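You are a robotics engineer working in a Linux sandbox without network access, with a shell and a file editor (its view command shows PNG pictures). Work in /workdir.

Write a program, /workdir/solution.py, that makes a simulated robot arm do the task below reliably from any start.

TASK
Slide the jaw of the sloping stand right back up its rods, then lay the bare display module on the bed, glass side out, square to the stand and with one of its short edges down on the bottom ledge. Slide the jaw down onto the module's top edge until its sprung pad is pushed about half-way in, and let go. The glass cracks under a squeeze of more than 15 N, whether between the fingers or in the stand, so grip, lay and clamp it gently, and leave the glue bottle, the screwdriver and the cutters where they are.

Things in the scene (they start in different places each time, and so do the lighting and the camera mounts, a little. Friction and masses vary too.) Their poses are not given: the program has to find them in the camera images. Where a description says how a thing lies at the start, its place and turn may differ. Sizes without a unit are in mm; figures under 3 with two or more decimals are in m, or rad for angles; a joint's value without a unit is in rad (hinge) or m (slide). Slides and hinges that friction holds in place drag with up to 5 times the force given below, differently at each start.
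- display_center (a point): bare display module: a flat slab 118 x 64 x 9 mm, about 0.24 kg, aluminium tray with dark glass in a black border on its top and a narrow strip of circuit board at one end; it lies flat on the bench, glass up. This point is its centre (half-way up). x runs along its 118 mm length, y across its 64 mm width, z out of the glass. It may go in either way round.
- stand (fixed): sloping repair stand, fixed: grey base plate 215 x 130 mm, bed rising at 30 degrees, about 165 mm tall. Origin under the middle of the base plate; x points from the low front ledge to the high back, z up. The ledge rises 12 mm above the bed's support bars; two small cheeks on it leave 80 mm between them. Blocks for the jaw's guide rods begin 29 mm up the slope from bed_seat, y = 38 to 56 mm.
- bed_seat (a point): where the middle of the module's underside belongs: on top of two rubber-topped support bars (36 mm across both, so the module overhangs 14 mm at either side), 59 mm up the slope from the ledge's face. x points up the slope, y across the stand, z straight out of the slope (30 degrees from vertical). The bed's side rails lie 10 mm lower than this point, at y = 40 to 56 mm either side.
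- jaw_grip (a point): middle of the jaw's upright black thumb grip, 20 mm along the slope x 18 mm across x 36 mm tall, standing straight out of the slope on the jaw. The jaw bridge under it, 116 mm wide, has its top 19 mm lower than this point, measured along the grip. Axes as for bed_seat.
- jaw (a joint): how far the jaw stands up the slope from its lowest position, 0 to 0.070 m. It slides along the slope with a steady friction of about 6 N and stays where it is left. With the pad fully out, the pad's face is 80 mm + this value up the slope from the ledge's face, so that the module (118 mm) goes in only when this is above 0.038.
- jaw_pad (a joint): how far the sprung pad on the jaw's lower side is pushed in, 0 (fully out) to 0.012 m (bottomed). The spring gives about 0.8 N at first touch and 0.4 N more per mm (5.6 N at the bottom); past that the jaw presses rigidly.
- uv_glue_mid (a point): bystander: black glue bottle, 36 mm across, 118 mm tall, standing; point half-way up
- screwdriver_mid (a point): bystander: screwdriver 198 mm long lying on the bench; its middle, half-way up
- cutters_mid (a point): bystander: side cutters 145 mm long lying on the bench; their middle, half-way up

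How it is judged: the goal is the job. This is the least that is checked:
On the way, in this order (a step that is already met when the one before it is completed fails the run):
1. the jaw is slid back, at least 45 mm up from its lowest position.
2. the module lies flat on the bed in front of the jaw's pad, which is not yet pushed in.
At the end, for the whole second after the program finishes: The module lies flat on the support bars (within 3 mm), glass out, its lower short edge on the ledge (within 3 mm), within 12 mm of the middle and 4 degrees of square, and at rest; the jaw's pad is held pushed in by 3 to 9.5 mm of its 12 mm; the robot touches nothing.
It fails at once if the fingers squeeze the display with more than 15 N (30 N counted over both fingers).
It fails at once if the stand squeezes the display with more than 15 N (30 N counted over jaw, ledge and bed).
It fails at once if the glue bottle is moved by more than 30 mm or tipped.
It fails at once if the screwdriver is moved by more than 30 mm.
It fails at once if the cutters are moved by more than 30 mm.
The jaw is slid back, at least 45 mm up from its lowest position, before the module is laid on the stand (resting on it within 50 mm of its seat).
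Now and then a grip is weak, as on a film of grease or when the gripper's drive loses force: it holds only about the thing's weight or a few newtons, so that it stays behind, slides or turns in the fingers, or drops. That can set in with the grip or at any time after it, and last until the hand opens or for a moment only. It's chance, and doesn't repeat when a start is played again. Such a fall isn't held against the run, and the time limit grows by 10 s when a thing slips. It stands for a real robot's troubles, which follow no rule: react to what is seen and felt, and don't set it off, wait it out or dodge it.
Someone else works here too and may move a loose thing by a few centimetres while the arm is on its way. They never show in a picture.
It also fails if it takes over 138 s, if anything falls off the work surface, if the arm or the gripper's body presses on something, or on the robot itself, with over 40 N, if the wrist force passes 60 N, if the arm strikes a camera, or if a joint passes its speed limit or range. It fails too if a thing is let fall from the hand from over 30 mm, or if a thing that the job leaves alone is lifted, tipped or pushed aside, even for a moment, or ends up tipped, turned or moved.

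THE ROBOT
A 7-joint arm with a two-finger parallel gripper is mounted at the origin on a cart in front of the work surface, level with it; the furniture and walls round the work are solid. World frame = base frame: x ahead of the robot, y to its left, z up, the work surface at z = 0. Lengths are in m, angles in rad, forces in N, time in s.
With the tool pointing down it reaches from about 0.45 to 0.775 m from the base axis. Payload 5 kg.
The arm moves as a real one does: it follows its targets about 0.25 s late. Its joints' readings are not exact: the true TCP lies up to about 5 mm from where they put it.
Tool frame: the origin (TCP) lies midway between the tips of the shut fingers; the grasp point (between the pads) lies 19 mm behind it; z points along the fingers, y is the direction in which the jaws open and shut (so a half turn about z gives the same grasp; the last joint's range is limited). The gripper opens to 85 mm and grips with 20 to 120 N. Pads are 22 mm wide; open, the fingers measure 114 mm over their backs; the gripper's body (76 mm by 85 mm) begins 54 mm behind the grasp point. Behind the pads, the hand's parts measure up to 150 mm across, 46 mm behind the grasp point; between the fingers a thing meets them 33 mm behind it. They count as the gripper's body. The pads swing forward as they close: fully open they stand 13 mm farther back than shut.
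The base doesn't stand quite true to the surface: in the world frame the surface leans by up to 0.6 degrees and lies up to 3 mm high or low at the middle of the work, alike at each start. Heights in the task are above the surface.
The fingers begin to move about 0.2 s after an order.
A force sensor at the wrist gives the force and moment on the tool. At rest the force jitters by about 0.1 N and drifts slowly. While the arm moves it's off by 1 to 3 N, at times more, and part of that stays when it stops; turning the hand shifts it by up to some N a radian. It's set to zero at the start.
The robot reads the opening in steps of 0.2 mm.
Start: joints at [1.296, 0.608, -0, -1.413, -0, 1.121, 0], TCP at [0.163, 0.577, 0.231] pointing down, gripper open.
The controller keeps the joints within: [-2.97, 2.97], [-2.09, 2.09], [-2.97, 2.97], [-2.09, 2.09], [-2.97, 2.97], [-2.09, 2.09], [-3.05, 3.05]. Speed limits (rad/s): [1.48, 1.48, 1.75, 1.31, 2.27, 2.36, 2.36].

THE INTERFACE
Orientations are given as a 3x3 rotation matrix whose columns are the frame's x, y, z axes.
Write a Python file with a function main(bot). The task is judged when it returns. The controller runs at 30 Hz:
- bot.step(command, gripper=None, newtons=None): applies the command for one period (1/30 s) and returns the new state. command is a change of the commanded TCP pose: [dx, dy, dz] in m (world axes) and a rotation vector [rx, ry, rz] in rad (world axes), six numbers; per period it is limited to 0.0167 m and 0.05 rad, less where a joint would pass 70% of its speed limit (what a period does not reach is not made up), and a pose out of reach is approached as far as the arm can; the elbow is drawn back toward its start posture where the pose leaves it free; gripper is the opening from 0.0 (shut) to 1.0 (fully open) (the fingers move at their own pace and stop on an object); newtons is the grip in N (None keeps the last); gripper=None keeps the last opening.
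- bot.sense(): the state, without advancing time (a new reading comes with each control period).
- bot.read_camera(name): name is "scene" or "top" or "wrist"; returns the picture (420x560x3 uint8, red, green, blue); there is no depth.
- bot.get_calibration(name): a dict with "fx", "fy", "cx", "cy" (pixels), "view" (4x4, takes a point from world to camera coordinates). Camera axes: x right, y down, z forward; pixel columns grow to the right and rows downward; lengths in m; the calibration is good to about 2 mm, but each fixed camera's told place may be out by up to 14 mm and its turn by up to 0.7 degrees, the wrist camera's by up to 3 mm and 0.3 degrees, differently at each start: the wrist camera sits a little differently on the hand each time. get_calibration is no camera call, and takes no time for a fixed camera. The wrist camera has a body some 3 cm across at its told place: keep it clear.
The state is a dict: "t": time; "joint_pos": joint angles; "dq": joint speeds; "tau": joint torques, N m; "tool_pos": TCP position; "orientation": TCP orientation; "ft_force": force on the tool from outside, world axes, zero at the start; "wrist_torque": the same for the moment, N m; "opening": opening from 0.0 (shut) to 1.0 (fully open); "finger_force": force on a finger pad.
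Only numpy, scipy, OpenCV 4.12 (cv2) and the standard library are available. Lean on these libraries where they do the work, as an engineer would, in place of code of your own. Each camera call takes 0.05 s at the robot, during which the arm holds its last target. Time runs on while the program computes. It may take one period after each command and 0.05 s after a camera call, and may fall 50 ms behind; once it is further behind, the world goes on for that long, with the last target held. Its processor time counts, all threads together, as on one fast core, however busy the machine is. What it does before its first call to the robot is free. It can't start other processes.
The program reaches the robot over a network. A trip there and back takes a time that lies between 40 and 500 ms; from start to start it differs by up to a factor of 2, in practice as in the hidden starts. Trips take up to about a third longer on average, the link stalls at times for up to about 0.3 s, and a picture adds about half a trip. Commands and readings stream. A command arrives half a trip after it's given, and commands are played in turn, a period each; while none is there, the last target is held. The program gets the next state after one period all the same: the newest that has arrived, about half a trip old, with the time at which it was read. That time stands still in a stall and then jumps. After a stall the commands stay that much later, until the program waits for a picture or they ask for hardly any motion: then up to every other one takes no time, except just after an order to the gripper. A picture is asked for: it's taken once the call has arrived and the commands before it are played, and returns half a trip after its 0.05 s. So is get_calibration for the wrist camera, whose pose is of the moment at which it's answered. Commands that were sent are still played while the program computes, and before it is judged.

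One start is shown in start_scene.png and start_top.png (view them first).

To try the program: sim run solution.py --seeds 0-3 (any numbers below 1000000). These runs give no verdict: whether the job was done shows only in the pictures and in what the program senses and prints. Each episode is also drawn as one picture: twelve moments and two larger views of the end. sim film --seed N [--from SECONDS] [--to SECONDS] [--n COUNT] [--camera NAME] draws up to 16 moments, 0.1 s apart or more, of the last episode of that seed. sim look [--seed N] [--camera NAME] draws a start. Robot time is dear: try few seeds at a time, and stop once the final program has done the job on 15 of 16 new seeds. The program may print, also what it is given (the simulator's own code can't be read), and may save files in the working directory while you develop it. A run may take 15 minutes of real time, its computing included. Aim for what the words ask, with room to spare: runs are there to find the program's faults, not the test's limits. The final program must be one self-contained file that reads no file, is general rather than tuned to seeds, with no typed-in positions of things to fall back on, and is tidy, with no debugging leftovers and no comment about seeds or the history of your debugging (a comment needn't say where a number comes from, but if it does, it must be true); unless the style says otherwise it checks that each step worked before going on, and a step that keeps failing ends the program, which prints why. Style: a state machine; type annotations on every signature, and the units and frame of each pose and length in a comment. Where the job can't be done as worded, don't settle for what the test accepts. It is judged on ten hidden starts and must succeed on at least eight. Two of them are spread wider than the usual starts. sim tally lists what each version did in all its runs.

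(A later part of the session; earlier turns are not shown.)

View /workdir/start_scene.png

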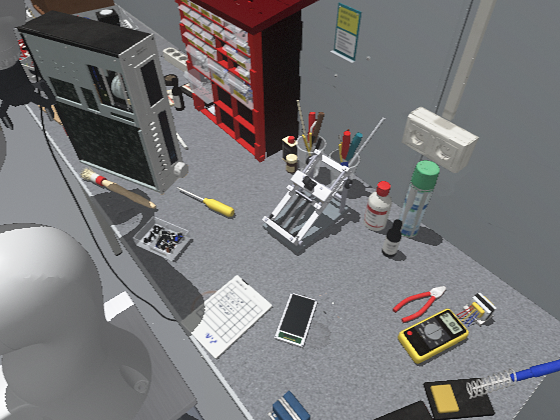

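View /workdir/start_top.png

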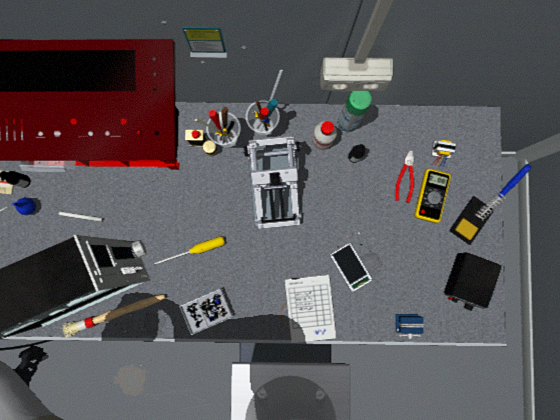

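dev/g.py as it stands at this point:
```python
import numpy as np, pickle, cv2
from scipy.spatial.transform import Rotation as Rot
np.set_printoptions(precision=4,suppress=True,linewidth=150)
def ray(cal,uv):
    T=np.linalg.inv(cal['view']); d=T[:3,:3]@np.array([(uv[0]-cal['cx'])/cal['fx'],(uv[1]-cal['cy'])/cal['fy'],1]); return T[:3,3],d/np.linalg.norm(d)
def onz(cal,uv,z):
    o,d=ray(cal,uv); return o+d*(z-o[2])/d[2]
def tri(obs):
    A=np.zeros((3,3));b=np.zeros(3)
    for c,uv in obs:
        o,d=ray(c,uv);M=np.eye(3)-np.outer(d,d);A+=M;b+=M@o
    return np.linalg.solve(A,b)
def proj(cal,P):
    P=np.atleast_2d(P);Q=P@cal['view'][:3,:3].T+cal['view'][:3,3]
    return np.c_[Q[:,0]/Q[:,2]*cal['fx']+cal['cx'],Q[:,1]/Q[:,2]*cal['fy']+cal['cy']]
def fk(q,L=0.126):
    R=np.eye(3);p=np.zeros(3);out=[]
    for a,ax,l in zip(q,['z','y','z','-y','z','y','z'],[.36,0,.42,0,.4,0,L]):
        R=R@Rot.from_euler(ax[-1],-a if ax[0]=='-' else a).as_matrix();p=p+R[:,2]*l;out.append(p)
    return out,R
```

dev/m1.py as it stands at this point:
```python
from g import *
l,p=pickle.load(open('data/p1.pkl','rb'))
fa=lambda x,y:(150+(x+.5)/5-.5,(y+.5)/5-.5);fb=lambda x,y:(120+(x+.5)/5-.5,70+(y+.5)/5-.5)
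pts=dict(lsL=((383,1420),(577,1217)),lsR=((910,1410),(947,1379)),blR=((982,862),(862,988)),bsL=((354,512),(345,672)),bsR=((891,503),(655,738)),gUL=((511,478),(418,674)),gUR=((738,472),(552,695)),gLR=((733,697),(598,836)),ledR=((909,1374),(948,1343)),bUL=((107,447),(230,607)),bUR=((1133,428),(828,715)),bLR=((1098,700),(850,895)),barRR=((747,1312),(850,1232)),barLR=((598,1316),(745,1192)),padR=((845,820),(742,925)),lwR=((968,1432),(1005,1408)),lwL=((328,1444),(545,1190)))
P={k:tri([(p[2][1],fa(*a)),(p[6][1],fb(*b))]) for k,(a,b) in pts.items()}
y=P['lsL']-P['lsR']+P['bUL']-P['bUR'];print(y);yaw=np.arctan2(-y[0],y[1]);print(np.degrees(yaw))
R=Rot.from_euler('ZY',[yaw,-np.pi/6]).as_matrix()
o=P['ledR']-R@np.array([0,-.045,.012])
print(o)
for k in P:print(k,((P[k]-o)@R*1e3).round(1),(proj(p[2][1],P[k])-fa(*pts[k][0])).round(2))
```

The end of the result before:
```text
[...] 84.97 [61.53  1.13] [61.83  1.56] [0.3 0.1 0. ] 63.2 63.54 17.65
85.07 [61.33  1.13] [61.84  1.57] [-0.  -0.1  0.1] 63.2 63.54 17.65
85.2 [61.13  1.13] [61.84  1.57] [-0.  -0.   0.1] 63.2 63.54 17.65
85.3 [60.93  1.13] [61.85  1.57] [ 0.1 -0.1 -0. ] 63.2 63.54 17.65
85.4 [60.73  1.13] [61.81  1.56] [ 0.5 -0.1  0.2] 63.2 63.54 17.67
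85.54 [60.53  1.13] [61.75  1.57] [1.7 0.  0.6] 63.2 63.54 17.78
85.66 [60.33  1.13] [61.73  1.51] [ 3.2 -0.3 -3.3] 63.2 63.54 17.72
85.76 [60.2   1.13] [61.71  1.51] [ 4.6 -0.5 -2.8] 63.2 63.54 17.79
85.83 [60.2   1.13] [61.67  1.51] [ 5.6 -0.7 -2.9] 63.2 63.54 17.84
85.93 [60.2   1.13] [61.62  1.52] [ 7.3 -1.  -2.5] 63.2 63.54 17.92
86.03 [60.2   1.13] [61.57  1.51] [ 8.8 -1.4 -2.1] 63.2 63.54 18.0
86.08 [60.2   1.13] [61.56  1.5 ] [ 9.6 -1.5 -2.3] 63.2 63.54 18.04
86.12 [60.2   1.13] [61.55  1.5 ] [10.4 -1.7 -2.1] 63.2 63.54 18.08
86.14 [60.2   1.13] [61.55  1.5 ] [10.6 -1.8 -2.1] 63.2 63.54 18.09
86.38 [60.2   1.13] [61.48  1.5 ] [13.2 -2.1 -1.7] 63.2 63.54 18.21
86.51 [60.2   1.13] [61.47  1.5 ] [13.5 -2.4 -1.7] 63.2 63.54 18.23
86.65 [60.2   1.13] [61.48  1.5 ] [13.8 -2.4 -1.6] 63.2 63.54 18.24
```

```bash
cd /workdir; mkdir -p looks; time (for s in $(seq 100 159); do f=$(sim look --seed $s --camera top | awk '{print $2}'); mv $f looks/top_$s.png; done); python3 -c "
import cv2,numpy as np
im=[cv2.putText(cv2.imread(f'looks/top_{s}.png')[90:340,160:450].copy(),str(s),(0,15),0,.5,(0,255,255)) for s in range(100,160)]
cv2.imwrite('pics/t.png',np.vstack([np.hstack(im[i:i+7]) for i in range(0,56,7)]))
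"
```

View /workdir/pics/t.png

```text

real	3m49.363s
user	0m2.475s
sys	0m0.719s
```

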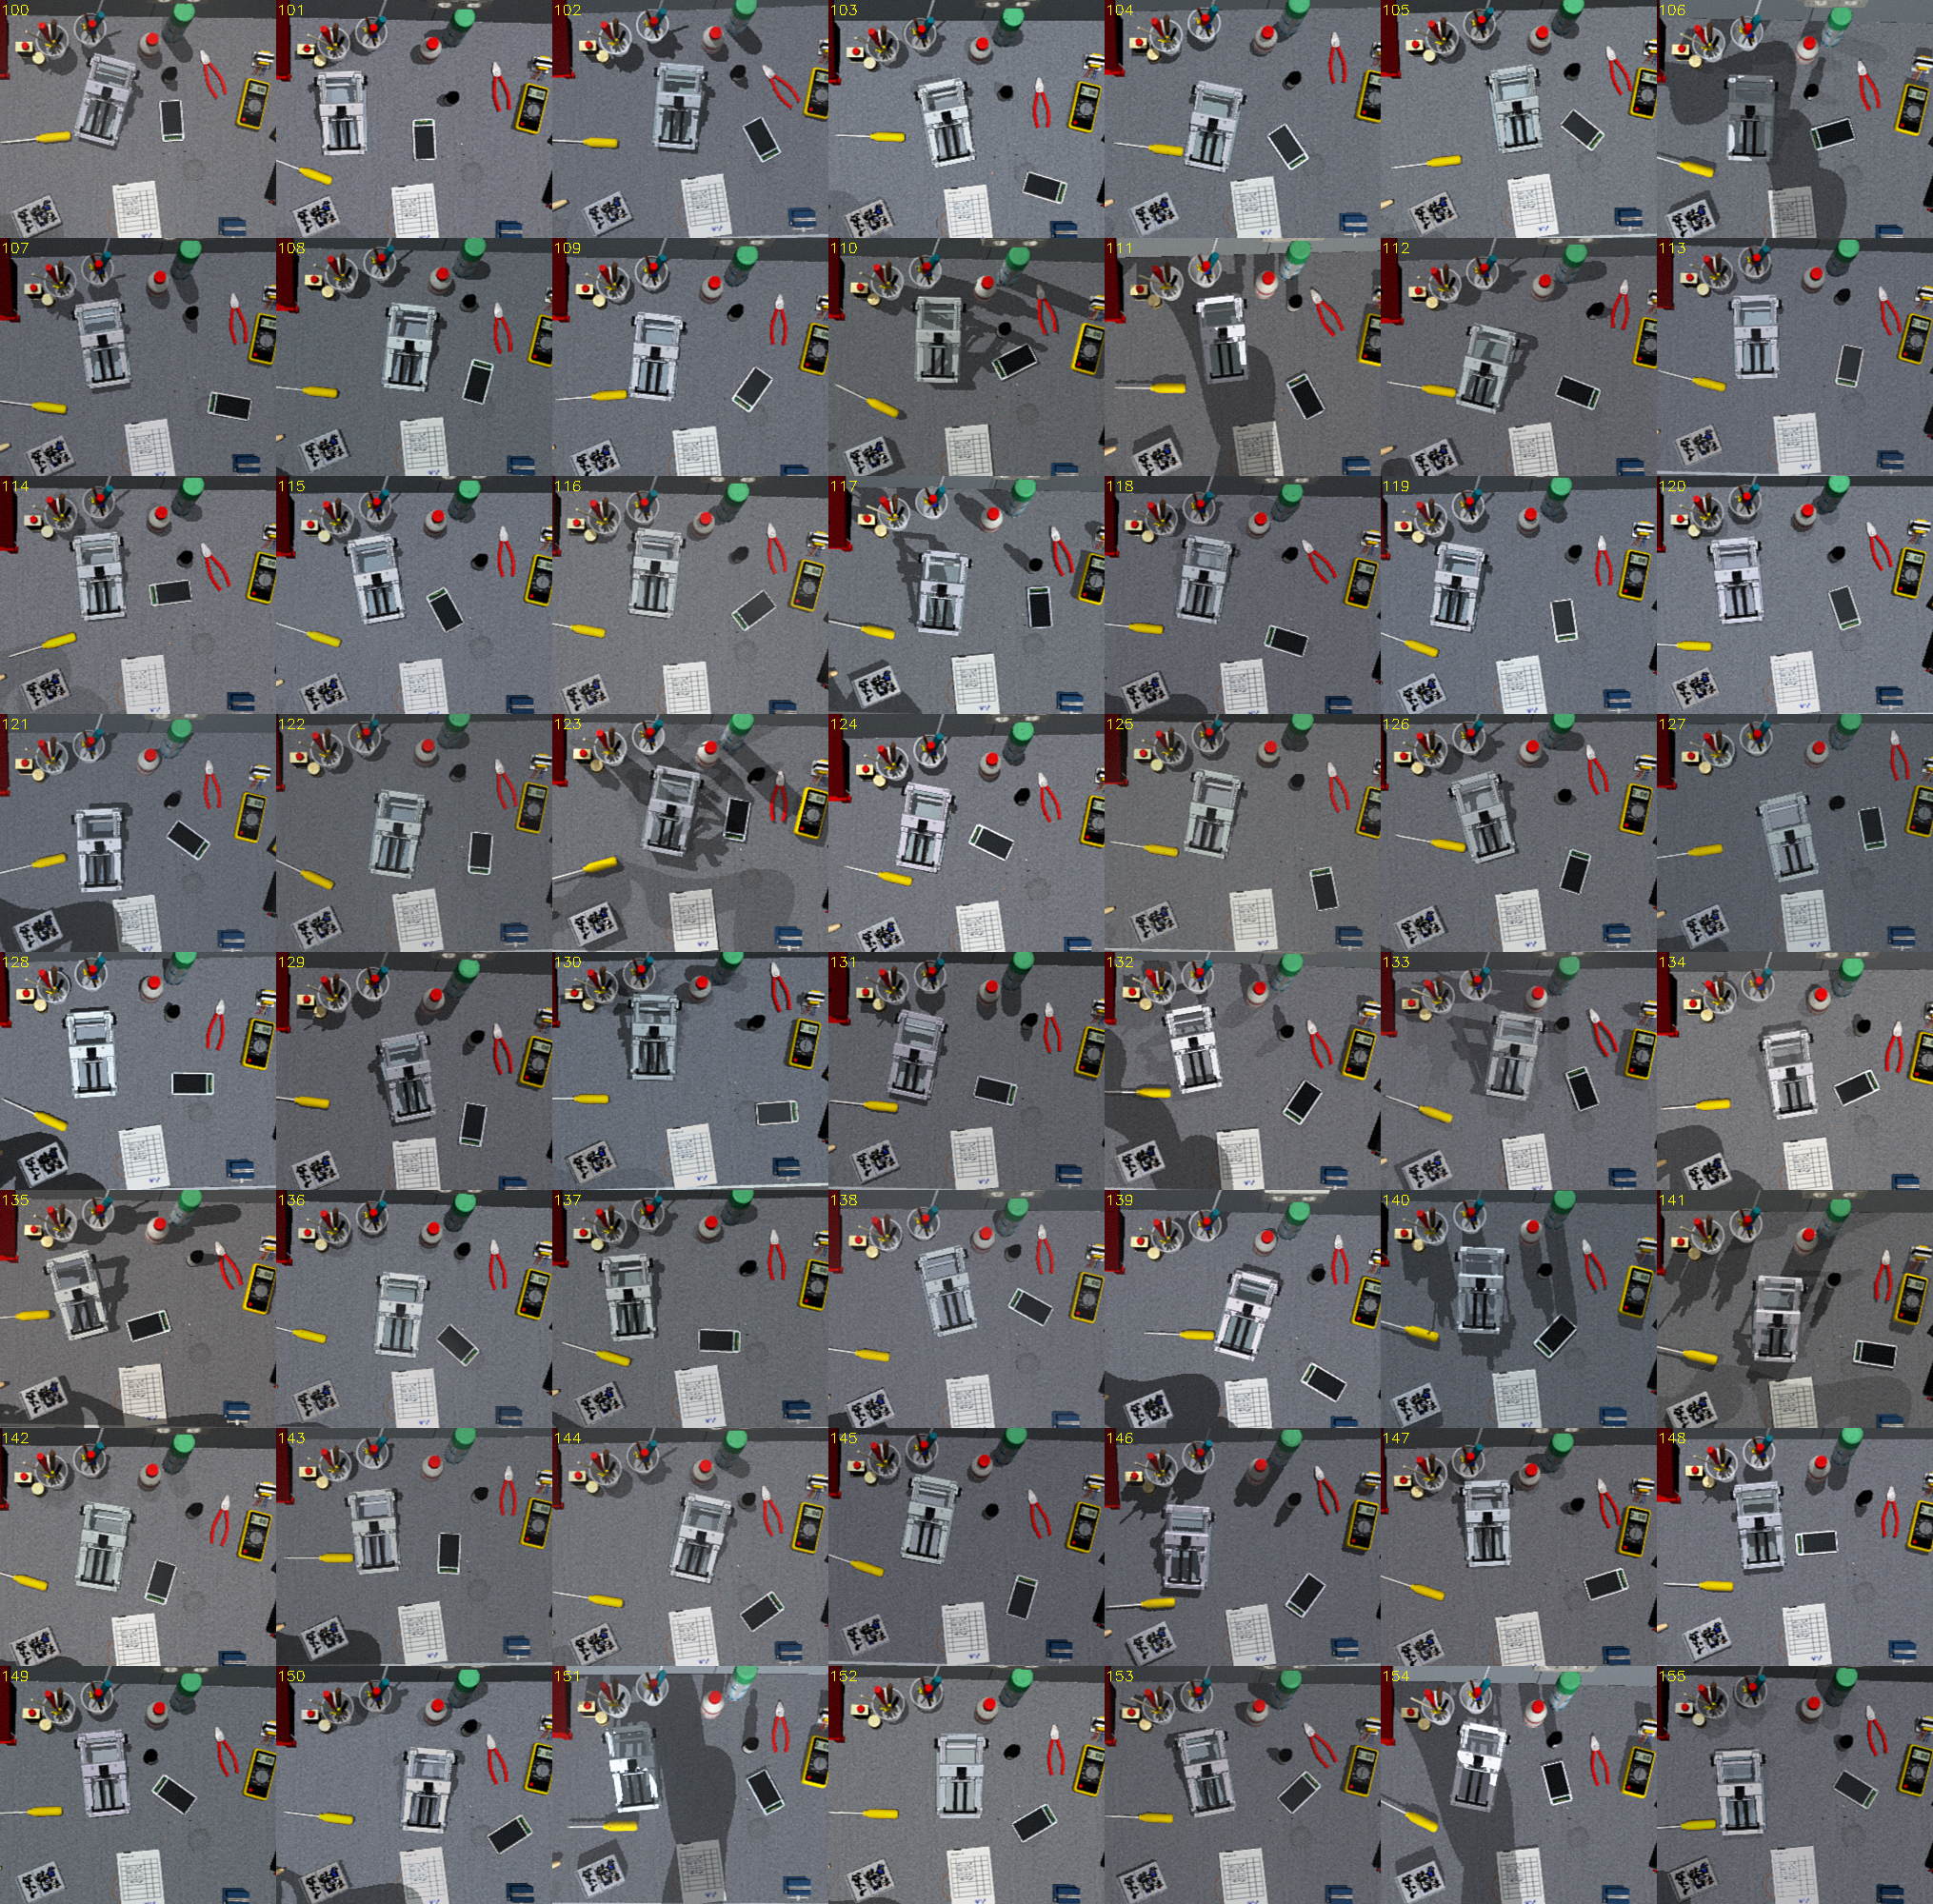

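```bash
cd /workdir; cat > dev/vis.py <<'E'
from __future__ import annotations

from dataclasses import dataclass
from enum import Enum, auto
from typing import Any, Callable, Iterable, Sequence

import cv2
import numpy as np
from scipy.optimize import least_squares
from scipy.spatial.transform import Rotation

Array = np.ndarray
MM = 1e-3
DEG = np.pi / 180
UP = np.array([0.0, 0.0, 1.0])  # world frame


# ----------------------------------------------------------------------------- geometry

@dataclass(frozen=True)
class Pose:
    """A frame within a parent frame, which is the world unless a comment names another."""
    pos: Array  # m, origin in the parent frame
    rot: Array  # 3x3, columns are the axes in the parent frame

    def __matmul__(self, other: Pose) -> Pose:
        return Pose(self.apply(other.pos), self.rot @ other.rot)

    def apply(self, points: Array | Sequence[float]) -> Array:
        """Points (m) from this frame to the parent frame."""
        return np.asarray(points) @ self.rot.T + self.pos

    def inverse(self) -> Pose:
        return Pose(-self.pos @ self.rot, self.rot.T)

    def shifted(self, offset: Array) -> Pose:
        """This pose moved by offset (m, parent frame)."""
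        return Pose(self.pos + offset, self.rot)

    @property
    def yaw(self) -> float:
        """Heading of the x axis (rad, about the parent's z)."""
        return float(np.arctan2(self.rot[1, 0], self.rot[0, 0]))


def turn(yaw: float, rise: float = 0.0) -> Array:
    """Rotation whose x axis heads along yaw and climbs by rise (both rad)."""
    return Rotation.from_euler("ZY", [yaw, -rise]).as_matrix()


def rotvec(rot: Array) -> Array:
    """Rotation vector (rad) of a rotation matrix."""
    return Rotation.from_matrix(rot).as_rotvec()


def wrap(angle: float) -> float:
    """The same angle (rad) within a half turn of zero."""
    return float((angle + np.pi) % (2 * np.pi) - np.pi)


# ----------------------------------------------------------------------------- vision

@dataclass(frozen=True)
class Outline:
    """Samples along the dark-to-bright edges of a thing, in the thing's own frame."""
    points: Array  # m, N x 3
    along: Array  # unit vectors along the edge, N x 3
    bright: Array  # unit vectors towards the brighter side, N x 3

    def __add__(self, other: Outline) -> Outline:
        return Outline(np.vstack([self.points, other.points]), np.vstack([self.along, other.along]),
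                       np.vstack([self.bright, other.bright]))


def edge(start: Sequence[float], end: Sequence[float], bright: Sequence[float]) -> Outline:
    """A straight edge from start to end (mm, the thing's frame), sampled about every 2.5 mm."""
    span = np.subtract(end, start)
    length = float(np.linalg.norm(span))
    count = int(length / 2.5) + 1
    return Outline(np.linspace(start, end, count) * MM, np.tile(span / length, (count, 1)),
                   np.tile(np.array(bright, float), (count, 1)))


def cross_edge(x: float, half_width: float, z: float, bright: int) -> Outline:
    """An edge across the thing (mm, its frame); bright is +1 if the +x side is the brighter."""
    return edge((x, -half_width, z), (x, half_width, z), (bright, 0, 0))


def side_edges(x_from: float, x_to: float, y: float, z: float, bright: int) -> Outline:
    """Lengthwise edges at +y and -y (mm, the thing's frame); bright is +1 if outside is brighter."""
    return (edge((x_from, y, z), (x_to, y, z), (0, bright, 0))
            + edge((x_from, -y, z), (x_to, -y, z), (0, -bright, 0)))


class View:
    """A picture together with the pose of the camera that took it."""

    def __init__(self, image: Array, calibration: dict[str, Any], camera: Pose) -> None:
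        self.image = image
        self.grey = cv2.cvtColor(image, cv2.COLOR_RGB2GRAY).astype(np.float32)
        self.camera = camera  # world frame
        self.to_camera = camera.inverse()
        self.lens = np.array([[calibration["fx"], 0, calibration["cx"]],
                              [0, calibration["fy"], calibration["cy"]], [0, 0, 1]])  # pixels

    def project(self, points: Array) -> Array:
        """Pixels of points (m, world frame)."""
        rays = self.to_camera.apply(points) @ self.lens.T
        return rays[..., :2] / rays[..., 2:]

    def plan(self, image: Array, corner: Array, size: tuple[int, int], cell: float) -> Array:
        """The image as it falls on a level plane: columns run along world x and rows along world y,
        from corner (m, world frame), in size cells of side cell (m)."""
        rot = self.to_camera.rot
        homography = self.lens @ np.c_[rot[:, 0] * cell, rot[:, 1] * cell, self.to_camera.apply(corner)]
        return cv2.warpPerspective(image, homography, size, flags=cv2.INTER_LINEAR | cv2.WARP_INVERSE_MAP,
                                   borderMode=cv2.BORDER_REPLICATE)


def search(view: View, outline: Outline, centre: Array, reach: float, rots: Iterable[Array],
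           cell: float) -> tuple[Pose, float]:
    """Coarse search by edge directions, over level shifts of up to reach (m) from centre (m, world
    frame) and over the orientations rots, in cells of side cell (m).
    Returns the best pose (world frame) and its score, which is at most 1."""
    eye = view.camera.pos  # m, world frame
    height = None
    field = None
    radius = int(1.25 * np.linalg.norm(outline.points, axis=1).max() / cell) + 3  # cells
    half = int(reach / cell)  # cells
    best, best_score = Pose(centre, np.eye(3)), -1.0
    for rot in rots:
        points = Pose(centre, rot).apply(outline.points)  # m, world frame
        if field is None:
            height = points[:, 2].mean()  # m, world frame
            corner = np.r_[centre[:2] - (half + radius) * cell, height]  # m, world frame
            side = 2 * (half + radius) + 1
            flat = np.log(cv2.GaussianBlur(view.plan(view.grey, corner, (side, side), cell), (0, 0), 0.7) + 12)
            field = np.dstack([cv2.Sobel(flat, cv2.CV_32F, 1, 0), cv2.Sobel(flat, cv2.CV_32F, 0, 1)]) / 8
            field /= np.linalg.norm(field, axis=2, keepdims=True) + 0.12
        on_plane = eye + (points - eye) * ((height - eye[2]) / (points[:, 2:] - eye[2]))  # m, world frame
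        cells = np.clip(np.round((on_plane - centre)[:, :2] / cell).astype(int) + radius, 0, 2 * radius)
        kernel = np.zeros((2 * radius + 1, 2 * radius + 1, 2), np.float32)
        np.add.at(kernel, (cells[:, 1], cells[:, 0]), (outline.bright @ rot.T)[:, :2] / len(cells))
        _, score, _, at = cv2.minMaxLoc(cv2.matchTemplate(field, kernel, cv2.TM_CCORR))
        if score > best_score:
            best, best_score = Pose(centre + np.r_[(np.array(at) - half) * cell, 0], rot), score
    return best, best_score


def trace_edges(view: View, outline: Outline, pose: Pose, reach: float) -> tuple[Array, Array, Array]:
    """Looks for each edge sample within reach (pixels) of where pose (world frame) puts it.
    Returns the pixels, the edges' normals in the picture, and which samples were found."""
    pixels = view.project(pose.apply(outline.points))
    along = view.project(pose.apply(outline.points + outline.along * MM)) - pixels
    along /= np.linalg.norm(along, axis=1, keepdims=True)
    normals = np.c_[-along[:, 1], along[:, 0]]
    towards = view.project(pose.apply(outline.points + outline.bright * MM)) - pixels
    normals *= np.sign((normals * towards).sum(1, keepdims=True))

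    offsets = np.arange(-reach - 2, reach + 2.01, 0.5)  # pixels
    grid = (pixels[:, None] + offsets[:, None] * normals[:, None]).astype(np.float32)
    profile = np.mean([cv2.remap(view.grey, grid + (k * along[:, None]).astype(np.float32), None, cv2.INTER_LINEAR,
                                 borderMode=cv2.BORDER_REPLICATE) for k in (-1, 0, 1)], axis=0)
    rise = profile[:, 4:] - profile[:, :-4]  # grey levels over 2 pixels
    offsets = offsets[2:-2]
    middle = rise[:, 2:-2]
    peak = (middle >= rise[:, 1:-3]) & (middle >= rise[:, 3:-1])
    contrast = peak * middle / ((profile[:, 6:-2] + profile[:, 2:-6]) / 2 + 12)
    index = np.argmax(contrast * np.exp(-0.5 * (offsets[2:-2] / reach) ** 2), axis=1)
    rows = np.arange(len(index))
    window = index[:, None] + np.arange(5)
    weights = np.maximum(rise[rows[:, None], window] - 0.5 * middle[rows, index][:, None], 0) + 1e-9
    shift = (weights * offsets[window]).sum(1) / weights.sum(1)  # pixels
    inside = np.all((pixels > 3) & (pixels < np.array(view.grey.shape[::-1]) - 4), axis=1)
    return pixels + shift[:, None] * normals, normals, inside & (contrast[rows, index] > 0.2)


def refine(view: View, outline: Outline, guess: Pose, slack: Sequence[float],
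           reaches: Sequence[float] = (6, 3, 2), axes: Array | None = None) -> tuple[Pose, float]:
    """Fits the outline to the picture's edges, starting from guess (world frame). slack is how far the
    guess may be out: three shifts (m) and three turns (rad) along axes, by default the guess's own.
    Returns the pose (world frame) and the share of the outline that is seen within a pixel of it."""
    axes = guess.rot if axes is None else axes

    def moved(scaled: Array) -> Pose:
        change = scaled * slack
        return Pose(guess.pos + axes @ change[:3], cv2.Rodrigues(axes @ change[3:])[0] @ guess.rot)

    def misfit(scaled: Array) -> Array:
        return ((view.project(moved(scaled).apply(outline.points)) - pixels) * normals).sum(1)

    def residuals(scaled: Array) -> Array:
        error = misfit(scaled)[found] / spread
        return np.r_[np.sign(error) * np.sqrt(np.log1p(error ** 2)) * 0.5, scaled]

    solution = np.zeros(6)
    for reach in reaches:
        pixels, normals, found = trace_edges(view, outline, moved(solution), reach)
        spread = reach / 4  # pixels, scale of the Cauchy loss
        solution = least_squares(residuals, solution, method="lm", xtol=1e-3, ftol=1e-3, diff_step=None).x
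    return moved(solution), float(np.mean(found & (np.abs(misfit(solution)) < 1)))
E
cat > dev/cal.py <<'E'
from g import *
from vis import *
l,p1=pickle.load(open('data/p1.pkl','rb'));l,p2=pickle.load(open('data/p2.pkl','rb'))
def mk(x,d=np.zeros(6)):
    T=np.linalg.inv(x[1]['view']);return View(x[0],x[1],Pose(T[:3,3],T[:3,:3])@Pose(d[:3]*1e-3,cv2.Rodrigues(d[3:]*DEG)[0]))
def draw(v,o,pose,im=None,k=3):
    if im is None:im=cv2.resize((255*(v.image[...,::-1]/255.)**.6).astype(np.uint8),None,fx=k,fy=k,interpolation=cv2.INTER_CUBIC)
    px,n,f=trace_edges(v,o,pose,2);q=v.project(pose.apply(o.points))
    for a,b,c in zip(q,px,f):
        cv2.circle(im,tuple(((a+.5)*k-.5).round().astype(int).tolist()),2,(0,255,0) if c and np.linalg.norm(a-b)<1 else (0,0,255),-1)
    return im
P0=dict(bo=18,bi=8.3,lt=-3,lb=-10,ro=56,ri=40,riz=-22,tu=222,tuz=-10,tl=207,le=-15,lez=12,gu=48.5,gw=13,gz=23,bl=19,bs=58,bz=21,pf=0,pz=12)
def model(q):
    d=dict(bo=side_edges(16,70,q['bo'],0,1),bi=side_edges(16,70,q['bi'],0,-1),lt=cross_edge(q['lt'],38,12,-1),
     lb=edge((0,22,q['lb']),(0,35,q['lb']),(1,0,0))+edge((0,-22,q['lb']),(0,-35,q['lb']),(1,0,0)),
     ro=side_edges(30,70,q['ro'],-10,-1),ri=side_edges(30,70,q['ri'],q['riz'],1),tu=cross_edge(q['tu'],32,q['tuz'],-1),tl=cross_edge(q['tl'],30,q['tuz'],1),le=cross_edge(q['le'],40,q['lez'],1))
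    j=dict(gu=cross_edge(q['gu'],10,q['gz'],1),gw=side_edges(38,46,q['gw'],q['gz'],1),bs=side_edges(24,48,q['bs'],q['bz'],-1),
      bl=edge((q['bl'],20,q['bz']),(q['bl'],54,q['bz']),(1,0,0))+edge((q['bl'],-20,q['bz']),(q['bl'],-54,q['bz']),(1,0,0)),
      pf=cross_edge(q['pf'],24,q['pz'],-1))
    return d,j
if __name__=='__main__':
  B=turn(-14.88*DEG,30*DEG);o=np.array([0.5077,0.1195,0.0411])+B@[.003,.001,0]
  allk='bo bi lt lb ro ri tu tl le gu gw bs bl'
  views=[(p1[0],0,allk),(p1[1],0,'lt lb ro ri tu tl le gu gw bs bl'),(p1[2],0,'bo bi lt lb ro ri le gu gw bs bl'),(p1[4],0,allk),(p1[3],0,'lt tu tl gu gw bs bl le'),(p2[0],0,'tl gu gw bs bl'),(p2[1],0,'tl gu gw bs bl'),(p2[3],1,'tu gu gw bs bl'),(p2[4],1,'bo bi lt lb ro ri le bl pf'),(p2[10],1,'bl pf'),(p2[9],1,'bl pf'),(p2[13],1,'bl pf lt le'),
   (p1[5],0,'bo bi lt gu tl'),(p1[6],0,'bo bi lt gu'),(p1[7],0,'bo bi lt gu tu')]
  free=[k for k in P0 if k not in('ro','pz','pf','lb')]
  x=np.r_[np.zeros(6),np.zeros(6),100.5,149.5,[P0[k] for k in free]];x0=x.copy()
  sig=np.r_[[10]*3,[2]*3,[2]*3,[.3]*3,5,5,[2]*len(free)]
  def items(x):
    q=dict(P0,**dict(zip(free,x[14:])));d,j=model(q);bed=Pose(o+x[:3]*1e-3,cv2.Rodrigues(x[3:6]*DEG)[0]@B)
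    for i,(pic,jj,ks) in enumerate(views):
      for k in ks.split(): yield i,k,(d[k] if k in d else j[k]),(bed if k in d else bed.shifted(bed.rot[:,0]*x[12+jj]*1e-3))
  V=[mk(v[0]) for v in views];C=[v.camera for v in V]
  def setc(x):
    for v,c in zip(V,C):v.camera=c@Pose(x[6:9]*1e-3,cv2.Rodrigues(x[9:12]*DEG)[0]);v.to_camera=v.camera.inverse()
  for reach in (6,4,3,2,2):
    setc(x);M=[trace_edges(V[i],e,ps,reach) for i,k,e,ps in items(x)]
    def res(x):
      setc(x);return [(((V[i].project(ps.apply(e.points))-m[0])*m[1]).sum(1))[m[2]] for (i,k,e,ps),m in zip(items(x),M)]
    x=least_squares(lambda x:np.r_[np.concatenate(res(x)),(x-x0)/sig*.7],x,loss='soft_l1',f_scale=.4,max_nfev=15).x
  print(x[:14],dict(zip(free,x[14:].round(2).tolist())))
  r=res(x);s={}
  for (i,k,e,ps),rr in zip(items(x),r):s.setdefault(k,[]).append(f'{i}:{np.median(rr):.2f}')
  for k in s:print(k,*s[k])
  ims={}
  for i,k,e,ps in items(x):ims[i]=draw(V[i],e,ps,ims.get(i))
  cv2.imwrite('pics/t.png',np.hstack([ims[i][:1100,500:1200] for i in (2,3,8)]))
E
time python3 dev/cal.py
```

View /workdir/pics/t.png

```text
[ -4.2895   1.0875  -2.5355   0.291   -0.4788  -0.2407   0.4669  -2.4622   1.9956  -0.0786  -0.0956   0.2553 106.7221 154.87  ] {'bo': 18.21, 'bi': 7.96, 'lt': 5.49, 'ri': 39.56, 'riz': -5.41, 'tu': 229.34, 'tuz': -7.86, 'tl': 213.77, 'le': -8.21, 'lez': 12.63, 'gu': 48.76, 'gw': 13.1, 'gz': 20.15, 'bl': 19.75, 'bs': 57.7, 'bz': 17.78}
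bo 0:0.08 2:0.11 3:0.05 8:0.16 12:-0.15 13:-0.59 14:-0.10
bi 0:0.18 2:0.25 3:0.16 8:0.18 12:-0.27 13:-0.65 14:-0.30
lt 0:0.08 1:0.22 2:-0.18 3:-0.07 4:0.04 8:-0.15 11:-0.07 12:0.09 13:-0.04 14:0.39
lb 0:0.51 1:0.96 2:0.26 3:-0.44 8:-0.42
ro 0:0.03 1:0.33 2:0.24 3:0.22 8:0.19
ri 0:0.04 1:0.24 2:0.04 3:-0.19 8:-0.17
tu 0:-0.25 1:0.41 3:-0.35 4:0.01 7:0.19 14:-0.12
tl 0:0.43 1:-0.26 3:-0.09 4:0.19 5:-0.27 6:-0.15 12:0.15
le 0:-0.01 1:-0.23 2:0.09 3:-0.12 4:0.09 8:0.10 11:0.07
gu 0:0.15 1:-0.17 2:0.05 3:-0.11 4:-0.14 5:0.18 6:0.05 7:-0.91 12:0.02 13:0.17 14:0.33
gw 0:0.19 1:0.04 2:-0.07 3:-0.11 4:0.18 5:0.04 6:-0.09 7:-0.16
bs 0:0.15 1:-0.08 2:-0.03 3:-0.11 4:0.11 5:-0.09 6:-0.01 7:0.33
bl 0:0.22 1:-0.02 2:-0.05 3:-0.28 4:0.54 5:-0.41 6:0.28 7:-0.19 8:0.01 9:0.46 10:0.04 11:-0.47
pf 8:-0.31 9:-0.12 10:0.19 11:0.34

real	0m3.558s
user	0m9.489s
sys	0m0.335s
```

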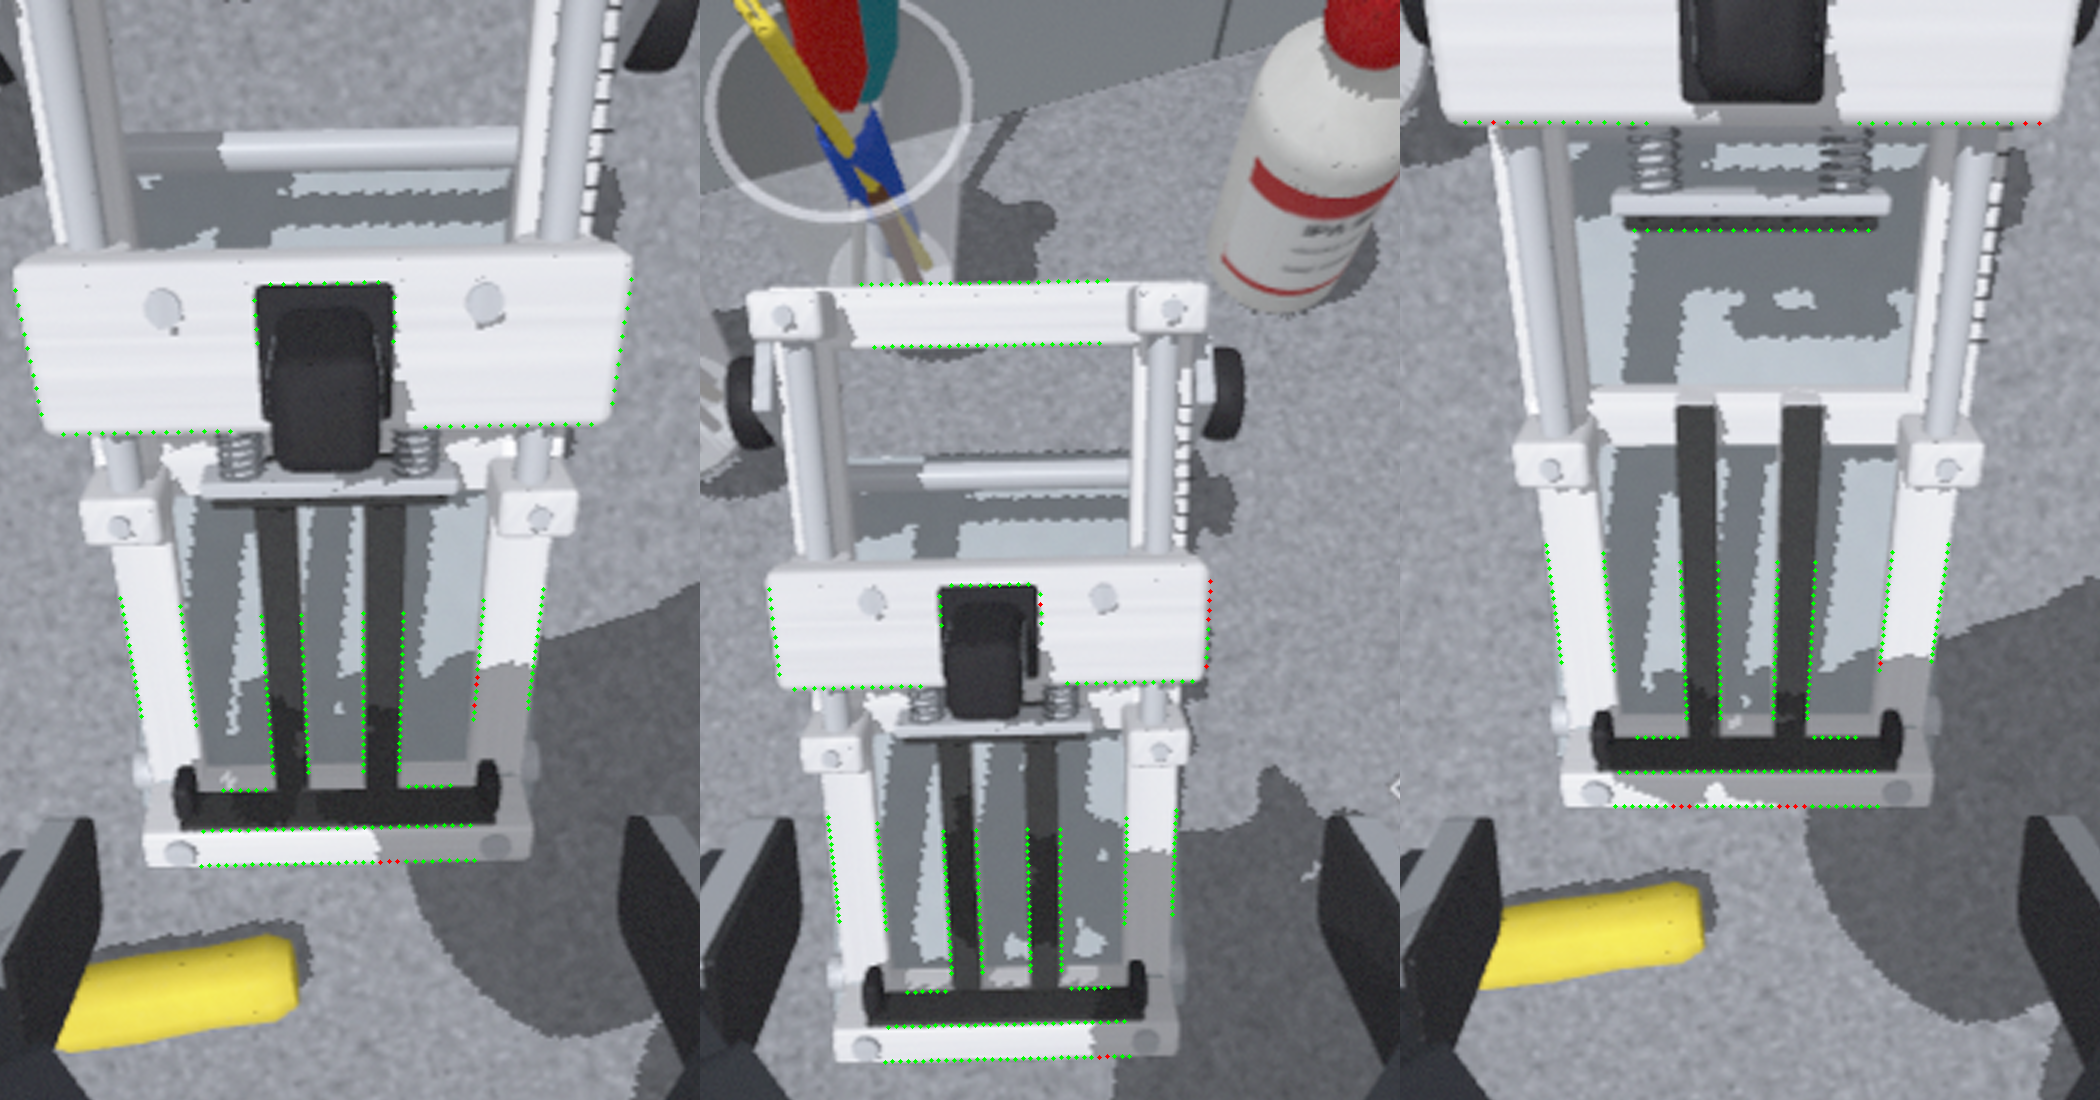

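```bash
cd /workdir; sed -i "s/lb=-10/lb=-1/; s/riz=-22/riz=-10/; s/('ro','pz','pf','lb')/('ro','pf','riz')/; s/(p1\[5\],0,'bo bi lt gu tl'),(p1\[6\],0,'bo bi lt gu'),(p1\[7\],0,'bo bi lt gu tu')/(p1[5],0,'bo lt gu tl'),(p1[6],0,'lt gu'),(p1[7],0,'bo lt gu tu')/" dev/cal.py; python3 dev/cal.py
cat > dev/cal2.py <<'E'
from cal import *
M0=dict(g0=-56,g1=39,gw=28,p0=42.5,p1=55.5,pw=26,ow=32,e0=-59)
def mm(q):
    return dict(g0=cross_edge(q['g0'],24,9,-1),g1=cross_edge(q['g1'],26,9,1),gw=side_edges(-52,37,q['gw'],9,1),p0=cross_edge(q['p0'],24,9,-1),p1=cross_edge(q['p1'],24,9,1),pw=side_edges(44,54,q['pw'],9,1),ow=side_edges(-52,52,q['ow'],9,-1),e0=cross_edge(q['e0'],24,9,1))
pics=[p1[9],p1[10],p1[11],p2[5],p2[6],p2[4],p1[2],p1[4]];V=[mk(x) for x in pics];C=[v.camera for v in V]
free=[k for k in M0 if k!='e0'];x=np.r_[np.zeros(12),[M0[k] for k in free]];x0=x.copy();sig=np.r_[[10]*3,[2]*3,[2]*3,[.3]*3,[1]*len(free)]
def setc(x):
    for v,c in zip(V,C):v.camera=c@Pose(x[6:9]*1e-3,cv2.Rodrigues(x[9:12]*DEG)[0]);v.to_camera=v.camera.inverse()
def items(x):
    d=mm(dict(M0,**dict(zip(free,x[12:]))));ps=Pose(np.array([.4936,-.0972,0])+x[:3]*1e-3,cv2.Rodrigues(x[3:6]*DEG)[0]@turn(22.7*DEG))
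    for i in range(len(V)):
        for k in d:yield i,k,d[k],ps
for reach in (6,4,3,2,2):
    setc(x);M=[trace_edges(V[i],e,ps,reach) for i,k,e,ps in items(x)]
    def res(x):
      setc(x);return [(((V[i].project(ps.apply(e.points))-m[0])*m[1]).sum(1))[m[2]] for (i,k,e,ps),m in zip(items(x),M)]
    x=least_squares(lambda x:np.r_[np.concatenate(res(x)),(x-x0)/sig*.7],x,loss='soft_l1',f_scale=.4,max_nfev=15).x
print(x[:12],dict(zip(free,x[12:].round(2).tolist())))
r=res(x);s={}
for (i,k,e,ps),rr in zip(items(x),r):s.setdefault(k,[]).append(f'{i}:{np.median(rr):.2f}')
for k in s:print(k,*s[k])
E
python3 dev/cal2.py
```

```text
[  1.5203  -0.5125   1.1669   0.2962  -0.4924  -0.1985   0.3713  -2.4345   1.9068  -0.08    -0.079    0.209   99.9106 148.0773] {'bo': 18.15, 'bi': 8.12, 'lt': -1.5, 'lb': -2.51, 'ri': 40.46, 'tu': 222.29, 'tuz': -7.96, 'tl': 206.72, 'le': -15.24, 'lez': 12.61, 'gu': 48.53, 'gw': 13.1, 'gz': 20.07, 'bl': 19.5, 'bs': 57.7, 'bz': 17.68, 'pz': 13.24}
bo 0:0.08 2:0.08 3:0.15 8:0.08 12:-0.23 14:-0.17
bi 0:0.05 2:0.00 3:-0.06 8:-0.07
lt 0:0.09 1:0.21 2:-0.19 3:-0.14 4:0.05 8:-0.16 11:-0.08 12:0.13 13:0.03 14:0.39
lb 0:-0.11 1:-0.10 2:0.16 3:-0.12 8:0.10
ro 0:0.04 1:0.26 2:0.22 3:0.22 8:0.15
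ri 0:0.21 1:0.35 2:-0.07 3:-0.11 8:-0.15
tu 0:-0.24 1:0.33 3:-0.40 4:0.00 7:0.18 14:-0.11
tl 0:0.39 1:-0.25 3:-0.02 4:0.19 5:-0.28 6:-0.15 12:0.14
le 0:-0.02 1:-0.23 2:0.08 3:-0.09 4:0.09 8:0.10 11:0.06
gu 0:0.13 1:-0.17 2:0.04 3:-0.07 4:-0.13 5:0.18 6:0.04 7:-0.91 12:0.02 13:0.20 14:0.34
gw 0:0.18 1:0.10 2:-0.14 3:-0.13 4:0.19 5:0.05 6:-0.06 7:-0.15
bs 0:0.15 1:-0.05 2:-0.01 3:-0.13 4:0.14 5:-0.08 6:-0.02 7:0.32
bl 0:0.21 1:-0.00 2:-0.06 3:-0.26 4:0.56 5:-0.43 6:0.27 7:-0.19 8:0.00 9:0.46 10:0.03 11:-0.46
pf 8:-0.36 9:0.07 10:0.05 11:0.18
[ 4.5844  0.4101 -0.8176 -0.0128 -0.0792  2.1898  1.5693 -5.5779  1.2381 -0.2717 -0.0674  0.3148] {'g0': -56.42, 'g1': 38.65, 'gw': 28.12, 'p0': 41.78, 'p1': 54.81, 'pw': 26.11, 'ow': 31.91}
g0 0:-0.25 1:0.00 2:0.01 3:-0.24 4:-0.35 5:0.29 6:0.19 7:0.15
g1 0:0.48 1:0.05 2:-0.40 3:0.07 4:-0.10 5:0.06 6:0.19 7:0.05
gw 0:0.26 1:0.09 2:-0.00 3:0.01 4:-0.21 5:0.10 6:0.07 7:0.11
p0 0:-0.13 1:0.13 2:0.17 3:-0.03 4:-0.35 5:0.10 6:-0.09 7:0.18
p1 0:0.47 1:-0.13 2:-0.27 3:0.15 4:-0.04 5:0.03 6:0.18 7:-0.02
pw 0:0.19 1:0.16 2:0.05 3:0.08 4:-0.23 5:0.04 6:0.02 7:0.08
ow 0:-0.15 1:0.00 2:-0.03 3:0.01 4:-0.07 5:-0.03 6:-0.01 7:-0.08
e0 0:0.72 1:0.03 2:-0.11 3:0.16 4:0.09 5:-0.22 6:-0.13 7:-0.05
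```

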